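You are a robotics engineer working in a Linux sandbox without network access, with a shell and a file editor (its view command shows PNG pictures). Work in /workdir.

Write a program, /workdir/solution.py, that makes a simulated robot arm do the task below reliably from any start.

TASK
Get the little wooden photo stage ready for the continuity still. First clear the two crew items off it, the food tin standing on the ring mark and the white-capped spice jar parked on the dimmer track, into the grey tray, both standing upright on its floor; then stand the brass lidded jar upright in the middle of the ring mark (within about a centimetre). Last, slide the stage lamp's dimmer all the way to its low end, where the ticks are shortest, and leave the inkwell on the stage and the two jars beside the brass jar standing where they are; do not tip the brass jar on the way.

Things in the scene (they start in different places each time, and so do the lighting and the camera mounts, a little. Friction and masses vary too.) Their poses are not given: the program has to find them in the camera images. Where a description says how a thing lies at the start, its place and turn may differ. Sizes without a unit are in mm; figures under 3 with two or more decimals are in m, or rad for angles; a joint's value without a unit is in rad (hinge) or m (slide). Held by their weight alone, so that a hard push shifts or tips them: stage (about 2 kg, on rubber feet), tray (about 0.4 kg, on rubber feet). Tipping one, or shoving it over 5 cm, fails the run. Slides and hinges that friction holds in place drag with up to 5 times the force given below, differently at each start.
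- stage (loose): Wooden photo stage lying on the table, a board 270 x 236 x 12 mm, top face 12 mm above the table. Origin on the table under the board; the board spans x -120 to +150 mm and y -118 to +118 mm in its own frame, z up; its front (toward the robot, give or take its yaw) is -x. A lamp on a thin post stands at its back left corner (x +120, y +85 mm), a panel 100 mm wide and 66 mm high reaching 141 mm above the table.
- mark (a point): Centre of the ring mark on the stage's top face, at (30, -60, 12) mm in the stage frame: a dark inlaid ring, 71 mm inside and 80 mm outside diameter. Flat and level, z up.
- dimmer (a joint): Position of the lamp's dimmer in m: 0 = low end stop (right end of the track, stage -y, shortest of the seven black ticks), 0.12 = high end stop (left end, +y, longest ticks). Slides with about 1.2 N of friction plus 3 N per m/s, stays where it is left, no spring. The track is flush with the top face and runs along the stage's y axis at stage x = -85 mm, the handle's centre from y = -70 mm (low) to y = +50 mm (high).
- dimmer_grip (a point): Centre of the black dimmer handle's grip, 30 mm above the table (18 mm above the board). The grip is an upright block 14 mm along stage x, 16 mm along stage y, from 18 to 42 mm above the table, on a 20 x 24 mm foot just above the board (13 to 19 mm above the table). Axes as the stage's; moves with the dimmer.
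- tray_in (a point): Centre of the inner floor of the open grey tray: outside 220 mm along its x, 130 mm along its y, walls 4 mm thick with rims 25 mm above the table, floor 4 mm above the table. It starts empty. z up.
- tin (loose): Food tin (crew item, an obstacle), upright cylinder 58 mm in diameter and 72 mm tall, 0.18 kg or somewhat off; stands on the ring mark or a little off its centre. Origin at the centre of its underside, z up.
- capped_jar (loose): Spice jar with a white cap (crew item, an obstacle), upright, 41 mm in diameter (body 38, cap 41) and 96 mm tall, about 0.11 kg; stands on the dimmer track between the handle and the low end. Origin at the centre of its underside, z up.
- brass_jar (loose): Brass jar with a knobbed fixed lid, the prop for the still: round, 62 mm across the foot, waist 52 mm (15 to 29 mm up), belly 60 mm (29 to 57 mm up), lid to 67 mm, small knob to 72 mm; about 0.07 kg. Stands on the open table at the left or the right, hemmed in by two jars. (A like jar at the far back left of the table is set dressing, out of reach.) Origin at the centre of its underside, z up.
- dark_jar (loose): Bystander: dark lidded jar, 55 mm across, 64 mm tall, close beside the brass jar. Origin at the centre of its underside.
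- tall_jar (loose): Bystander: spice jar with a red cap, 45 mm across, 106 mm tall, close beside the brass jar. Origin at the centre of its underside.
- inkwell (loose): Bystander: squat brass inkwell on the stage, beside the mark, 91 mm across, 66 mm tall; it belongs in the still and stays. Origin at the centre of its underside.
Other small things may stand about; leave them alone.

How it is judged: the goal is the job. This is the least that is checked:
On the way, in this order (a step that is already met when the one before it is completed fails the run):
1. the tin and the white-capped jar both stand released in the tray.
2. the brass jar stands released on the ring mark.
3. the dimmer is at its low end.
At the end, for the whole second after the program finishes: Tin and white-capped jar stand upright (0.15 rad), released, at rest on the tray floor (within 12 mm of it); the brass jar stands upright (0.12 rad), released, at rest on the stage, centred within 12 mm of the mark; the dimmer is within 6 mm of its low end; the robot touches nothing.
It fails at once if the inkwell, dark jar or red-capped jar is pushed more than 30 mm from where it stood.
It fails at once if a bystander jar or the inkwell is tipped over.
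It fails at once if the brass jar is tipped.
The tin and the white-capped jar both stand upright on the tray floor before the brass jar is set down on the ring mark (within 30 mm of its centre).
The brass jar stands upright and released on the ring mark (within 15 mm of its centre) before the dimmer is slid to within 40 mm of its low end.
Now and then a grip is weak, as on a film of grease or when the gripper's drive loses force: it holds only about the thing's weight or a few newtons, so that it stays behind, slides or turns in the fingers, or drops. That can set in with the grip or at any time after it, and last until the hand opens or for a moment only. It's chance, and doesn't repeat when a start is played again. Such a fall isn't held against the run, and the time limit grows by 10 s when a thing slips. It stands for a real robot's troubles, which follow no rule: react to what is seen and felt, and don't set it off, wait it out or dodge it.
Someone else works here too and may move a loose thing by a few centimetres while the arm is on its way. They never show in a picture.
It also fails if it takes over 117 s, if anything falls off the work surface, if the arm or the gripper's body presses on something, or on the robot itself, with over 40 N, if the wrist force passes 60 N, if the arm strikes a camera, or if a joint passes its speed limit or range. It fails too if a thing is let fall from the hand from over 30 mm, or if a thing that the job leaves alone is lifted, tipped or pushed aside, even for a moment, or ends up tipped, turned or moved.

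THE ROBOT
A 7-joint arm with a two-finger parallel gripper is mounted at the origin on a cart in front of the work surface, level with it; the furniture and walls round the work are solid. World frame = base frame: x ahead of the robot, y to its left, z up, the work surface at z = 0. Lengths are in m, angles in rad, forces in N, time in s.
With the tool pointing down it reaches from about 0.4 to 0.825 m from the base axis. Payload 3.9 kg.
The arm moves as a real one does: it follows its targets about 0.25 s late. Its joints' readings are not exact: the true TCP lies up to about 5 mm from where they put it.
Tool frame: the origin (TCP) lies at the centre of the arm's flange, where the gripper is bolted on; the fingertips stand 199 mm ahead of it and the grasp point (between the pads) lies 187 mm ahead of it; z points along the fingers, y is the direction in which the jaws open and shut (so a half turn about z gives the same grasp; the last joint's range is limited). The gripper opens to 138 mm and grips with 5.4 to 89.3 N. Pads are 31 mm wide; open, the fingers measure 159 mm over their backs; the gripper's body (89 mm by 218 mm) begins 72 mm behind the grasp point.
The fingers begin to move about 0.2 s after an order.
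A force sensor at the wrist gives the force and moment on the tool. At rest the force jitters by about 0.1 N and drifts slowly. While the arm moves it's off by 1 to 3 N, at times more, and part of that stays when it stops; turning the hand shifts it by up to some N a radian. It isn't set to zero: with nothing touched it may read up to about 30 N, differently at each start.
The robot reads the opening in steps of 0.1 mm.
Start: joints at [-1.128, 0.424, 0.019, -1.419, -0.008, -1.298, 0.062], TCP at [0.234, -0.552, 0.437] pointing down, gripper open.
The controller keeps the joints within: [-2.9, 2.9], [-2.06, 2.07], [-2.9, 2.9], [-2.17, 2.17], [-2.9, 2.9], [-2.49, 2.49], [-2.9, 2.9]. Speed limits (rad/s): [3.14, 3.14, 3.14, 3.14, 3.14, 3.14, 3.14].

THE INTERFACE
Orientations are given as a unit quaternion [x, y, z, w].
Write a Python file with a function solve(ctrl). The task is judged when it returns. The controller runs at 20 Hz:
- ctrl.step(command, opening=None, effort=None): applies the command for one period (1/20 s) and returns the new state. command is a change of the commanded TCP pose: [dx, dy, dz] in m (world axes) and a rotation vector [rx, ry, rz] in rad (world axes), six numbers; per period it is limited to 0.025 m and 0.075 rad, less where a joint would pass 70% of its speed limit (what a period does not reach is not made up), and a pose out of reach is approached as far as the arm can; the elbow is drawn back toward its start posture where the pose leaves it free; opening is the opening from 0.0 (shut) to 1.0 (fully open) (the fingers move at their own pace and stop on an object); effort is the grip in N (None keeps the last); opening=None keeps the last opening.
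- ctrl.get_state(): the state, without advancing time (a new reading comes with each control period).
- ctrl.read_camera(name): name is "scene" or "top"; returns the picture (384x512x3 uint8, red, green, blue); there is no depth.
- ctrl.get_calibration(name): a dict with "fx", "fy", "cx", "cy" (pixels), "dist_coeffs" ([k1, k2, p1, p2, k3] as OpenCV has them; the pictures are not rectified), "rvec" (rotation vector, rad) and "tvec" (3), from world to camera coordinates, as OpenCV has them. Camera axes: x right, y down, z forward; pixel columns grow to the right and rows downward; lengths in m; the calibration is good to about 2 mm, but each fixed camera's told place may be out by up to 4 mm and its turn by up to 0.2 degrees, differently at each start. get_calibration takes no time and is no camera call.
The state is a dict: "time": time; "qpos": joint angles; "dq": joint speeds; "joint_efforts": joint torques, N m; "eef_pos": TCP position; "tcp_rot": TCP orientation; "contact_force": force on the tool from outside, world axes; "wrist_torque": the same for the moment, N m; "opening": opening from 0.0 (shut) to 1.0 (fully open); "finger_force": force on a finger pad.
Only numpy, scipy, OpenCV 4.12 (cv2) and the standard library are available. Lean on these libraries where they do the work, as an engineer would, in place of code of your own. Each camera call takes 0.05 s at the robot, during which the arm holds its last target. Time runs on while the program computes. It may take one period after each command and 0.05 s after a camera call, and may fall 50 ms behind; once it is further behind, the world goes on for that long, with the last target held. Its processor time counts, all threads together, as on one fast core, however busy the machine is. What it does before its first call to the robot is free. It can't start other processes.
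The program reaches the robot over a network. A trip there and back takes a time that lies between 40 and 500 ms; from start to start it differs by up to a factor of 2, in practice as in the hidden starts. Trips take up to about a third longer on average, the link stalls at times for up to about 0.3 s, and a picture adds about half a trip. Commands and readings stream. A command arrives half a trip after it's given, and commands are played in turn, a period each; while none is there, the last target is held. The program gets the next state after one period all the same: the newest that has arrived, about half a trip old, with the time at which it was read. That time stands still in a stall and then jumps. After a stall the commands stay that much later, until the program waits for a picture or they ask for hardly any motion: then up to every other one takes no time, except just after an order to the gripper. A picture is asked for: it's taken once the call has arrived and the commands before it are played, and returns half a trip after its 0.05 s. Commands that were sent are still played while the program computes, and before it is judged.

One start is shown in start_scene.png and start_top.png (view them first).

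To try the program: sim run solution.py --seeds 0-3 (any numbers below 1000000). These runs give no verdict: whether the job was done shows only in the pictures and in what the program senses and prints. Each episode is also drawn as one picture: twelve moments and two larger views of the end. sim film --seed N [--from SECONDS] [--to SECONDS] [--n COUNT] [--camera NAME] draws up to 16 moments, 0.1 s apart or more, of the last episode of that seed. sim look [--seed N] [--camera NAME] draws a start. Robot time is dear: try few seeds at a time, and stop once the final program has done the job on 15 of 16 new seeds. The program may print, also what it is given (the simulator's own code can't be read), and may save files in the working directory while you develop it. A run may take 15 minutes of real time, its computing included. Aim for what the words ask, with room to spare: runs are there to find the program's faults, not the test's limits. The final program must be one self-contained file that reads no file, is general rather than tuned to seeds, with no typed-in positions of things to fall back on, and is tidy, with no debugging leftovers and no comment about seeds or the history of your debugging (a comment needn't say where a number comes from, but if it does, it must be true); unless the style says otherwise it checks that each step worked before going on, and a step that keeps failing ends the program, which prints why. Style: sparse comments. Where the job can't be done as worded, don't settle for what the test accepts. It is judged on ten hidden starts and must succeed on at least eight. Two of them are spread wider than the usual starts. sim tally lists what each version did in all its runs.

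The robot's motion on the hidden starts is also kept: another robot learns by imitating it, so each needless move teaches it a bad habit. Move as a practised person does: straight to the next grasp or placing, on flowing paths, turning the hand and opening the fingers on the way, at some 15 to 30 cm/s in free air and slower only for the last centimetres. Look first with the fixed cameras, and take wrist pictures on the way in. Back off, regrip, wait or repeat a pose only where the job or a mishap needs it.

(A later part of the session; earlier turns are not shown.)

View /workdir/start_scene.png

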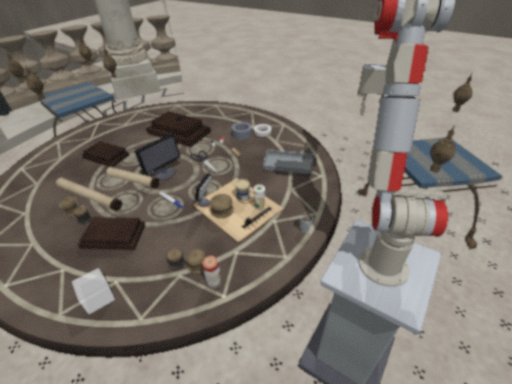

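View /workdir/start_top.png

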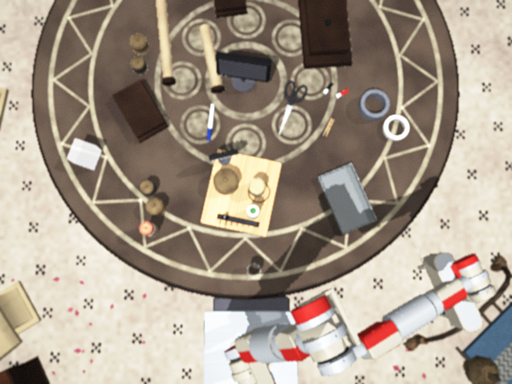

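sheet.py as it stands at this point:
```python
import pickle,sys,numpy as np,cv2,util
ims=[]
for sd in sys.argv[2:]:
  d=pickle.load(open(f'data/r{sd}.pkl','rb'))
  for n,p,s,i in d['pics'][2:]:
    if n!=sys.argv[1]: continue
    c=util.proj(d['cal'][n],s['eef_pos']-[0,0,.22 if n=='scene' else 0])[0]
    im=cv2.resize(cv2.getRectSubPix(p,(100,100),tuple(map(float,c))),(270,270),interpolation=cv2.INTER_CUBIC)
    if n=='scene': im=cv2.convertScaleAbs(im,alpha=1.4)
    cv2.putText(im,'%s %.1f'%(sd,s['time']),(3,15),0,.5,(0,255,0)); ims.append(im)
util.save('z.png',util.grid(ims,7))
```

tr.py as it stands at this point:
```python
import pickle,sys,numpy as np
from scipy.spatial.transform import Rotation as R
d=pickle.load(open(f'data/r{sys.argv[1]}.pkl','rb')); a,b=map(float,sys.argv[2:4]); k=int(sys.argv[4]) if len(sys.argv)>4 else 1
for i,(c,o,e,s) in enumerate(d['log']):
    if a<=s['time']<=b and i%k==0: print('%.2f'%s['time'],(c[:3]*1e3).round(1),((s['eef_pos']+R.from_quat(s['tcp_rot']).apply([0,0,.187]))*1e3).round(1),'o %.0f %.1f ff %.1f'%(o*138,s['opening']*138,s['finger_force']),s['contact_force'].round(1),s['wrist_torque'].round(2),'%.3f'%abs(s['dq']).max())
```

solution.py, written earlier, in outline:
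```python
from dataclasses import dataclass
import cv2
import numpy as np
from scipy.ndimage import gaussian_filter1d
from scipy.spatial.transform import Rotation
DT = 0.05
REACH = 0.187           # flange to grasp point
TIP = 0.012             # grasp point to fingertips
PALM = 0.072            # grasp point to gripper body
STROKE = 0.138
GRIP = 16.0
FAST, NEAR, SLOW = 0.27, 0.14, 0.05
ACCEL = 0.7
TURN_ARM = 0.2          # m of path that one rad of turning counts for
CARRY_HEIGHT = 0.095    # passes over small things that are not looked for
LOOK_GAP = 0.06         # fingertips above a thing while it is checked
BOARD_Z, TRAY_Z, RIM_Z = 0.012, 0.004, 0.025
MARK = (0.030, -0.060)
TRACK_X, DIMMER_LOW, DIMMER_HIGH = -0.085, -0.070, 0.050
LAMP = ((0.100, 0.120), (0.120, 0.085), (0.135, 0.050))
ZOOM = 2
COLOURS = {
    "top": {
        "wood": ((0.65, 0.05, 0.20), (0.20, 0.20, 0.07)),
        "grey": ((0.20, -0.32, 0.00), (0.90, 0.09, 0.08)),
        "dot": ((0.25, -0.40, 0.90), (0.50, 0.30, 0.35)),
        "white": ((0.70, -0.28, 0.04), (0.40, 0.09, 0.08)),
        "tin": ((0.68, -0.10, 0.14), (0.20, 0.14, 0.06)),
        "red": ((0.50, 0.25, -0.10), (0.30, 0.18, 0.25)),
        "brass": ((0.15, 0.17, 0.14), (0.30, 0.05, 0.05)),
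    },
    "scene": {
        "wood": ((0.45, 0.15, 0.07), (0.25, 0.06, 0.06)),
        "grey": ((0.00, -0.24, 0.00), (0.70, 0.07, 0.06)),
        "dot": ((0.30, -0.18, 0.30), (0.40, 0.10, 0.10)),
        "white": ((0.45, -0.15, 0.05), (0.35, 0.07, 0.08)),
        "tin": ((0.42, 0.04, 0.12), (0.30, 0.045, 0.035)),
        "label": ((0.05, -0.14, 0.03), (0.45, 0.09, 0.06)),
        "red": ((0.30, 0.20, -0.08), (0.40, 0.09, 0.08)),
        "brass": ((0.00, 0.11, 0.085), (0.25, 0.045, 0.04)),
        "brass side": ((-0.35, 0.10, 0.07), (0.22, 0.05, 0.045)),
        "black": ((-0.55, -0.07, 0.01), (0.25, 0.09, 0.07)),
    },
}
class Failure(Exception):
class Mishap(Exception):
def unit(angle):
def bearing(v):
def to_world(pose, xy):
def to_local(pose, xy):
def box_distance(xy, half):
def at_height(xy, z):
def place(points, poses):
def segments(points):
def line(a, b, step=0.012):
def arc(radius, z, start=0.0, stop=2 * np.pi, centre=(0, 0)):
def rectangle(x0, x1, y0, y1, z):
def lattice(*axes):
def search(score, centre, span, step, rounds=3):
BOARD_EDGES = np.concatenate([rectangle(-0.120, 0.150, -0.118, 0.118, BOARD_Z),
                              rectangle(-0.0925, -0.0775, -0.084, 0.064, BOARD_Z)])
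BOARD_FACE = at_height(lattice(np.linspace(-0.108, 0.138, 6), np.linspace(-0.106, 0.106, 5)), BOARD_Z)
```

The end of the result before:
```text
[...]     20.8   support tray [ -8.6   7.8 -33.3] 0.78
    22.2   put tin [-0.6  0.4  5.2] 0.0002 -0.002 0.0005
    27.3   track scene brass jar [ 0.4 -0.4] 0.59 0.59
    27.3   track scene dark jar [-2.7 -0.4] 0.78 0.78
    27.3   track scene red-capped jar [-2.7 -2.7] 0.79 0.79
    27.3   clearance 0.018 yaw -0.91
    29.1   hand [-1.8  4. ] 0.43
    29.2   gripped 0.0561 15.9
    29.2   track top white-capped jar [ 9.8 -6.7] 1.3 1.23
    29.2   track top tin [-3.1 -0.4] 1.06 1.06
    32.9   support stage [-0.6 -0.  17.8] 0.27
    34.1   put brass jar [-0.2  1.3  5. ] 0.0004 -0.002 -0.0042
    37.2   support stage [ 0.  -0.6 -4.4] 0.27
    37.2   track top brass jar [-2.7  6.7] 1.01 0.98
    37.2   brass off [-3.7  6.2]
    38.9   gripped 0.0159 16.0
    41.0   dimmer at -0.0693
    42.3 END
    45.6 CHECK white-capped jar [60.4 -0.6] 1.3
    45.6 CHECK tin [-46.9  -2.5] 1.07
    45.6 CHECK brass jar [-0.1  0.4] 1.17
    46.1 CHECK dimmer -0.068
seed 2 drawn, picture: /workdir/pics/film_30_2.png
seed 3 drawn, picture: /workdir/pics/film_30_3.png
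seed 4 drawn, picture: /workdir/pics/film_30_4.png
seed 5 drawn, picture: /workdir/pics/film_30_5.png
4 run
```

```bash
cd /workdir; python3 sheet.py scene 3 4 5; cp pics/z.png pics/z2.png; python3 sheet.py top 3 4 5; python3 tr.py 3 5.3 7.2 2;python3 tr.py 3 10.5 13 3; python3 tr.py 3 38.8 42 3
```

View /workdir/pics/z2.png

View /workdir/pics/z.png

```text
5.33 [ 0.   0.  -3.7] [ 595.7 -144.8  132.9] o 75 75.0 ff 0.0 [ 6.5 -1.   0.5] [ 0.01 -0.1   0.02] 0.330
5.42 [ 0.  0. -1.] [ 596.1 -144.1  118.7] o 75 75.0 ff 0.0 [6.1 0.  0.7] [-0.   -0.1   0.03] 0.298
5.51 [0. 0. 0.] [ 595.9 -143.7  107.1] o 75 75.0 ff 0.0 [ 5.9 -0.3 -1. ] [ 0.01 -0.08  0.  ] 0.273
5.63 [0. 0. 0.] [ 596.  -142.6   92.5] o 75 75.0 ff 0.0 [ 6.1 -0.4  0.1] [ 0.01 -0.09  0.01] 0.212
5.73 [0. 0. 0.] [ 596.5 -140.7   83.8] o 0 75.0 ff 0.0 [ 5.7 -0.3  0.7] [-0.02 -0.09  0.02] 0.145
5.83 [0. 0. 0.] [ 597.5 -139.2   78.5] o 0 75.0 ff 0.0 [ 6.2 -0.6 -0.4] [-0.03 -0.1   0.01] 0.094
6.36 [ 0.  -0.   0.9] [ 594.9 -143.4   73.8] o 0 39.9 ff 16.0 [6.3 0.  1.5] [ 0.04 -0.11  0.01] 0.014
6.46 [0.  0.  4.4] [ 594.9 -143.4   73.8] o 0 39.9 ff 16.0 [6.3 0.1 2. ] [ 0.06 -0.11  0.02] 0.007
6.57 [0.  0.  7.9] [ 594.9 -143.4   73.8] o 0 39.9 ff 16.0 [6.2 0.2 2.7] [ 0.07 -0.11  0.01] 0.008
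6.67 [-0.   0.  11.4] [ 594.9 -143.4   73.8] o 0 39.9 ff 16.0 [6.2 0.2 3. ] [ 0.07 -0.11  0.02] 0.023
6.76 [-0.   0.1 13.4] [ 594.8 -143.4   73.8] o 0 39.9 ff 16.0 [7.7 0.1 2.1] [-0.01 -0.28  0.  ] 0.045
6.87 [-0.5  1.9  8.7] [ 591.2 -142.7   74.8] o 0 39.9 ff 16.0 [ 5.6 -0.1 -3.2] [ 0.02 -0.05  0.01] 0.194
6.96 [-1.3  5.3  3.6] [ 590.8 -142.9   84.1] o 0 39.9 ff 16.0 [ 5.6  0.7 -2.5] [ 0.01 -0.07  0.02] 0.288
7.07 [-2.8 11.1  0.7] [ 594.  -144.   104.3] o 0 39.9 ff 16.0 [ 7.2 -0.9 -1.1] [-0.02 -0.18 -0.  ] 0.350
7.17 [-3.3 13.1  0. ] [ 594.6 -143.9  127.6] o 0 39.9 ff 16.0 [ 5.3 -0.7 -1.1] [ 0.   -0.1   0.01] 0.416
10.64 [-0.   0.1 -2.8] [451.4 419.1 108. ] o 0 39.6 ff 16.0 [ 5.6 -0.5 -0.9] [ 0.01 -0.08  0.01] 0.082
10.78 [-0.   0.  -2.5] [448.1 424.2 101.1] o 0 39.6 ff 16.0 [ 5.2 -0.6 -1. ] [-0.09 -0.09  0.02] 0.141
10.93 [-0.   0.  -2.3] [441.5 439.8  90.4] o 0 39.6 ff 16.0 [ 5.8 -0.2 -0.6] [ 0.04 -0.06  0.02] 0.180
11.08 [0. 0. 0.] [440.7 447.2  82.3] o 0 39.6 ff 16.0 [ 6.1  1.3 -2. ] [ 0.1  -0.11  0.01] 0.099
11.24 [0. 0. 0.] [445.3 442.1  73.8] o 0 39.6 ff 16.0 [ 5.4  0.5 -1. ] [ 0.01 -0.1   0.01] 0.086
11.39 [0. 0. 0.] [447.  437.4  67.5] o 0 39.6 ff 16.0 [ 6.8 -1.2 -1.3] [-0.09 -0.16  0.01] 0.061
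11.54 [0. 0. 0.] [444.8 439.1  66. ] o 0 39.6 ff 16.0 [ 6.  -0.3  1.9] [-0.08 -0.15  0.01] 0.046
11.66 [0. 0. 0.] [443.6 439.7  65.1] o 0 39.6 ff 16.0 [ 6.4 -0.6  1.9] [-0.07 -0.17  0.02] 0.032
11.84 [ 0.   0.  -0.2] [442.5 440.2  64.3] o 0 39.6 ff 16.0 [ 6.3 -0.4  1.4] [-0.05 -0.18  0.01] 0.029
11.99 [ 0.   0.  -0.2] [442.2 440.3  63.9] o 0 39.6 ff 16.0 [ 6.6 -0.3  1.5] [-0.04 -0.17  0.01] 0.028
12.14 [ 0.   0.  -0.4] [442.  440.3  63.5] o 0 39.6 ff 16.0 [ 6.5 -0.3  1.8] [-0.01 -0.17  0.02] 0.026
12.29 [ 0.   0.  -0.4] [441.6 440.2  63.1] o 0 39.6 ff 16.0 [6.4 0.2 1.9] [ 0.11 -0.18  0.01] 0.025
12.44 [ 0.   0.  -0.4] [441.2 439.9  62.3] o 0 39.6 ff 16.0 [6.2 0.2 1.9] [ 0.19 -0.15  0.02] 0.025
12.57 [ 0.   0.  -0.2] [440.9 439.6  61.4] o 0 39.6 ff 16.0 [6.3 0.6 1.7] [ 0.19 -0.12  0.02] 0.025
12.72 [ 0.   0.  -0.2] [440.9 439.6  60.2] o 0 39.6 ff 16.0 [5.9 0.1 1.8] [ 0.07 -0.07  0.02] 0.024
12.89 [0. 0. 0.] [441.1 439.6  59.4] o 63 39.6 ff 16.0 [ 5.1 -0.   4.3] [0.1  0.01 0.  ] 0.020
38.88 [0. 0. 0.] [546.5 -40.1  34.3] o 0 26.4 ff 0.0 [ 5.7 -0.3  0.6] [ 0.   -0.08  0.01] 0.055
39.05 [ 0.2 -2.6  0. ] [546.4 -39.5  33.9] o 0 15.9 ff 16.0 [ 4.2  0.9 10.9] [ 0.24  0.25 -0.05] 0.053
39.17 [ 0.4 -7.   0. ] [546.4 -39.5  33.9] o 0 15.9 ff 16.0 [ 3.6  1.4 14.4] [ 0.35  0.39 -0.05] 0.050
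39.35 [ 0.4 -7.   0. ] [546.4 -39.5  33.9] o 0 15.9 ff 16.0 [ 3.5  2.4 14.9] [ 0.55  0.4  -0.04] 0.057
39.50 [ 0.4 -7.   0. ] [546.6 -42.1  33.8] o 0 15.9 ff 16.0 [ 2.1  7.9 18.8] [ 1.31  0.7  -0.05] 0.163
39.64 [ 0.4 -7.   0. ] [547.4 -56.1  33.8] o 0 15.9 ff 16.0 [ 6.2  7.4 17.8] [ 1.29 -0.22 -0.03] 0.246
39.80 [ 0.2 -2.8  0. ] [548.5 -75.2  34. ] o 0 15.9 ff 16.0 [6.6 6.3 5.4] [ 1.25 -0.34 -0.04] 0.273
39.95 [ 0.1 -1.5  0. ] [549.8 -95.1  34. ] o 0 15.9 ff 16.0 [7.3 6.3 4.4] [ 1.25 -0.36 -0.05] 0.285
40.10 [ 0.1 -1.5  0. ] [ 551.  -114.8   34. ] o 0 15.9 ff 16.0 [7.5 5.2 3.9] [ 1.19 -0.38 -0.04] 0.236
40.24 [ 0.1 -1.5  0. ] [ 551.7 -127.2   34. ] o 0 15.9 ff 16.0 [7.6 6.5 4.4] [ 1.18 -0.39 -0.02] 0.142
40.39 [ 0.1 -1.5  0. ] [ 552.2 -134.4   34. ] o 0 15.9 ff 16.0 [7.8 5.8 4.8] [ 1.18 -0.38 -0.02] 0.096
40.52 [ 0. -0.  0.] [ 552.5 -138.8   34. ] o 0 15.9 ff 16.0 [7.3 5.9 5.4] [ 1.18 -0.38 -0.04] 0.083
40.70 [0. 0. 0.] [ 552.8 -144.5   34. ] o 0 15.9 ff 16.0 [6.8 5.8 5.2] [ 1.18 -0.38 -0.02] 0.073
40.83 [0. 0. 0.] [ 553.  -148.3   34. ] o 0 15.9 ff 16.0 [7.6 6.1 5.6] [ 1.16 -0.39 -0.03] 0.063
41.00 [0. 0. 0.] [ 553.2 -150.7   34. ] o 0 15.9 ff 16.0 [7.8 5.7 5.7] [ 1.17 -0.38 -0.04] 0.031
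41.10 [0. 0. 0.] [ 553.2 -151.2   34. ] o 0 15.9 ff 16.0 [7.5 5.8 6.7] [ 1.16 -0.38 -0.06] 0.027
41.30 [0. 0. 0.] [ 553.2 -151.7   34. ] o 0 15.9 ff 16.0 [7.6 5.7 9.1] [ 1.17 -0.39 -0.07] 0.024
41.42 [0. 0. 0.] [ 553.2 -151.8   33.9] o 40 15.9 ff 16.0 [ 7.3  5.5 10.4] [ 1.16 -0.35 -0.09] 0.024
41.58 [0. 0. 0.] [ 553.3 -152.3   33.9] o 40 15.9 ff 16.0 [ 6.6  5.9 12.9] [ 1.17 -0.19 -0.07] 0.020
41.75 [0. 0. 0.] [ 553.3 -152.7   33.9] o 40 15.9 ff 16.0 [ 5.6  5.6 15.1] [ 1.19 -0.02 -0.07] 0.019
41.90 [ 0.  -0.   0.9] [ 552.6 -158.2   33.7] o 40 35.4 ff 0.0 [ 5.3 -0.8  4.2] [-0.01 -0.04  0.  ] 0.066
```

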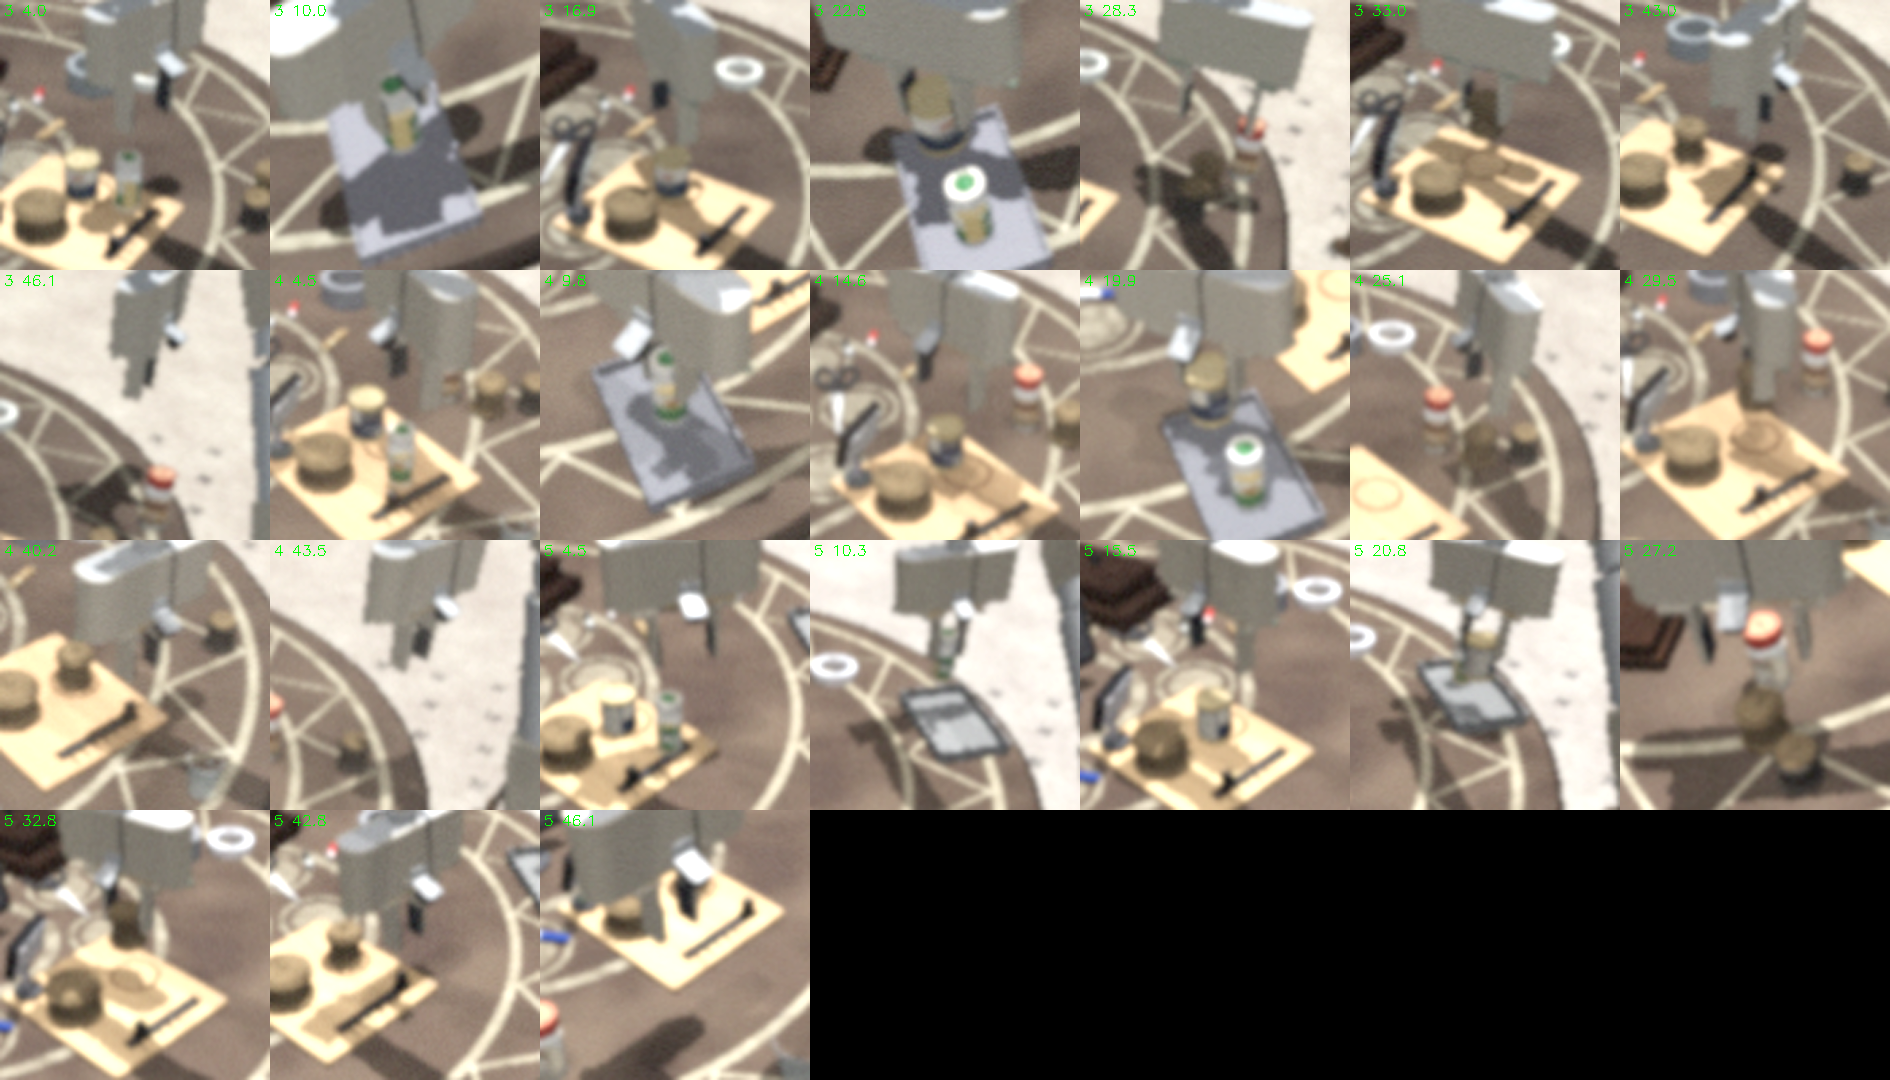

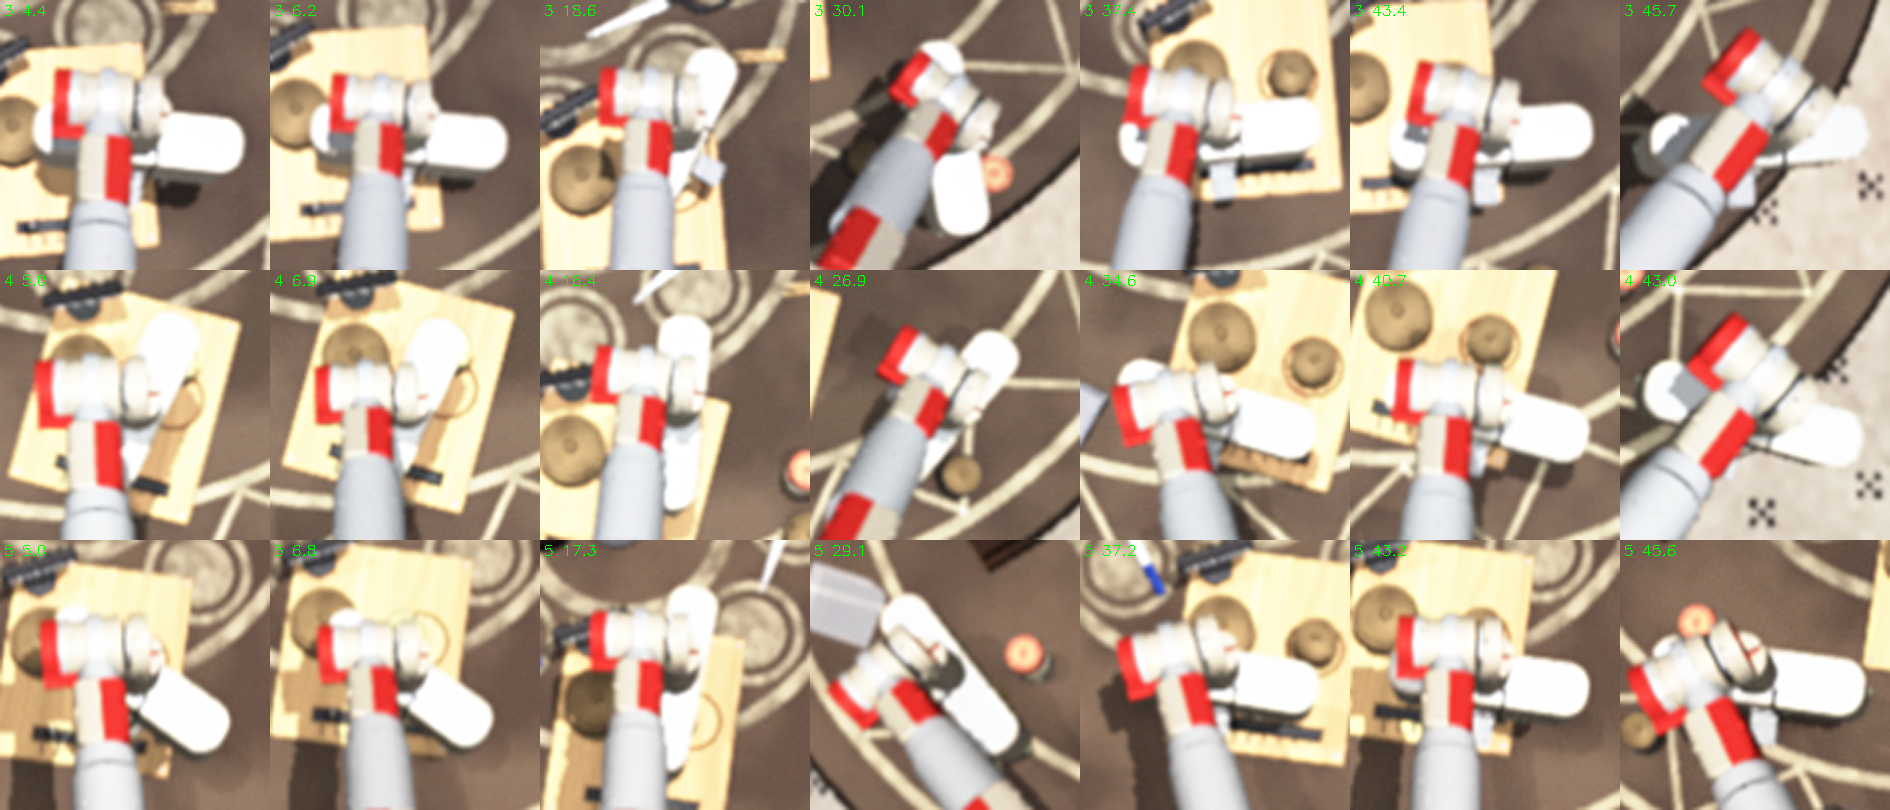

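```bash
cd /workdir; python3 tr.py 3 8.45 8.56; python3 tr.py 2 8.65 8.76; cat > hv.py <<'E'
import solution as S, util, numpy as np, cv2, pickle, sys
S.print=lambda *a:0
class C:
    def __init__(s,d): s.d=d
    def get_calibration(s,n): return s.d['cal'][n]
    def read_camera(s,n): return next(p for m,p,_,_ in s.d['pics'] if m==n)
def episodes(seeds):
    for sd in seeds:
        d=pickle.load(open(f'data/r{sd}.pkl','rb')); w=S.World(C(d)); w.survey()
        yield sd,d,w,[p for p in d['pics'] if p[0]=='scene'],[p for p in d['pics'] if p[0]=='top']
if __name__=='__main__':
  for sd,d,w,sc,tp in episodes(range(6)):
    out=[]
    for t,i in((w.jar,1),(w.tin,3),(w.brass,5)):
        v=S.View(w.scene,sc[i][1]); xy=t.xy+w.scene_bias[t]; pose=[[*xy,S.bearing(xy-w.scene.pos[:2]),w.floor(xy)]]
        def col(P): return (np.median(S.sample(v.colour,w.scene.project(S.place(P,pose)))[0],0)-w.scene.table_colour).round(2).tolist()
        print(sd,t.name,'lid',np.round(col(S.arc(.75*t.lid_radius,t.lid_z)[:,0]),2),'ctr',np.round(col(S.arc(.004,t.lid_z)[:,0]),2),'side',np.round(col(np.concatenate([S.arc(t.radius,h*t.lid_z,2.4,3.9)[:,0] for h in(.25,.5,.72)])),2))
    for i in(0,2,4):
        v=S.View(w.top,tp[[0,3,4][i//2]][1]); print('   tray',(w.find_tray([v],w.tray)[0]*1e3).round(),end='')
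    print()
E
python3 hv.py | sort -k2,2 -s
```

```text
8.47 [-3.3 13.1  0. ] [530.2 132.2 178.7] o 0 39.6 ff 16.0 [ 6.3 -0.5  0.2] [ 0.01 -0.08  0.01] 0.511
8.51 [-3.3 13.1  0. ] [527.8 141.1 178.7] o 0 39.6 ff 16.0 [ 7.1 -0.4 -0.3] [ 0.   -0.06  0.02] 0.511
8.69 [-3.3 12.8 -0.2] [483.6 261.9 178.9] o 0 39.5 ff 16.0 [  0.4  -5.7 -21.3] [ 0.23 -0.26  0.05] 0.498
8.75 [-2.8 10.8 -0.9] [479.5 277.  178.9] o 0 39.5 ff 16.0 [  0.9  -5.3 -22.1] [ 0.23 -0.24  0.06] 0.489
   tray [ 541.  440. -142.]   tray [ 541.  440. -117.]   tray [ 540.  440. -142.]
   tray [ 486.  381. -717.]   tray [ 502.  371. -708.]   tray [ 502.  371. -708.]
   tray [ 491.  388. -542.]   tray [ 478.  410. -550.]   tray [ 477.  410. -550.]
   tray [ 457.  281. -525.]   tray [ 458.  281. -525.]   tray [ 457.  281. -525.]
   tray [ 514. -479. -733.]   tray [ 513. -479. -733.]   tray [ 514. -480. -742.]
   tray [482. 304. 333.]   tray [473. 296. 408.]   tray [480. 304. 358.]
0 brass jar lid [-0.17  0.05  0.05] ctr [-0.14  0.08  0.07] side [0.01 0.1  0.08]
1 brass jar lid [0.09 0.11 0.07] ctr [0.12 0.12 0.09] side [-0.35  0.08  0.06]
2 brass jar lid [0.08 0.1  0.08] ctr [0.15 0.12 0.09] side [-0.11  0.11  0.07]
3 brass jar lid [-0.31  0.04  0.05] ctr [-0.37  0.07  0.05] side [-0.42  0.07  0.07]
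4 brass jar lid [-0.18  0.06  0.05] ctr [-0.17  0.1   0.06] side [-0.38  0.06  0.05]
5 brass jar lid [-0.27  0.09  0.08] ctr [-0.2   0.1   0.08] side [-0.53  0.07  0.07]
0 tin lid [0.08 0.08 0.11] ctr [0.09 0.07 0.11] side [-0.1  -0.13 -0.02]
1 tin lid [0.46 0.05 0.12] ctr [0.59 0.03 0.11] side [ 0.15 -0.14  0.03]
2 tin lid [0.55 0.07 0.13] ctr [0.61 0.05 0.12] side [ 0.48 -0.13  0.03]
3 tin lid [0.01 0.07 0.13] ctr [0.01 0.07 0.13] side [-0.19 -0.16  0.01]
4 tin lid [0.06 0.08 0.12] ctr [0.1  0.07 0.12] side [-0.29 -0.14 -0.01]
5 tin lid [0.22 0.07 0.13] ctr [0.16 0.07 0.13] side [ 0.   -0.13  0.04]
0 white-capped jar lid [ 0.55 -0.12  0.04] ctr [ 0.31 -0.16  0.35] side [ 0.3  -0.05  0.06]
1 white-capped jar lid [ 0.61 -0.14  0.05] ctr [ 0.37 -0.18  0.36] side [ 0.29 -0.01  0.1 ]
2 white-capped jar lid [ 0.6  -0.14  0.07] ctr [ 0.37 -0.18  0.37] side [0.41 0.02 0.12]
3 white-capped jar lid [ 0.08 -0.12  0.07] ctr [-0.13 -0.15  0.28] side [ 0.13 -0.    0.13]
4 white-capped jar lid [ 0.21 -0.09  0.06] ctr [-0.03 -0.13  0.27] side [ 0.1  -0.05  0.06]
5 white-capped jar lid [ 0.17 -0.13  0.07] ctr [-0.03 -0.17  0.3 ] side [-0.07 -0.14  0.16]
```

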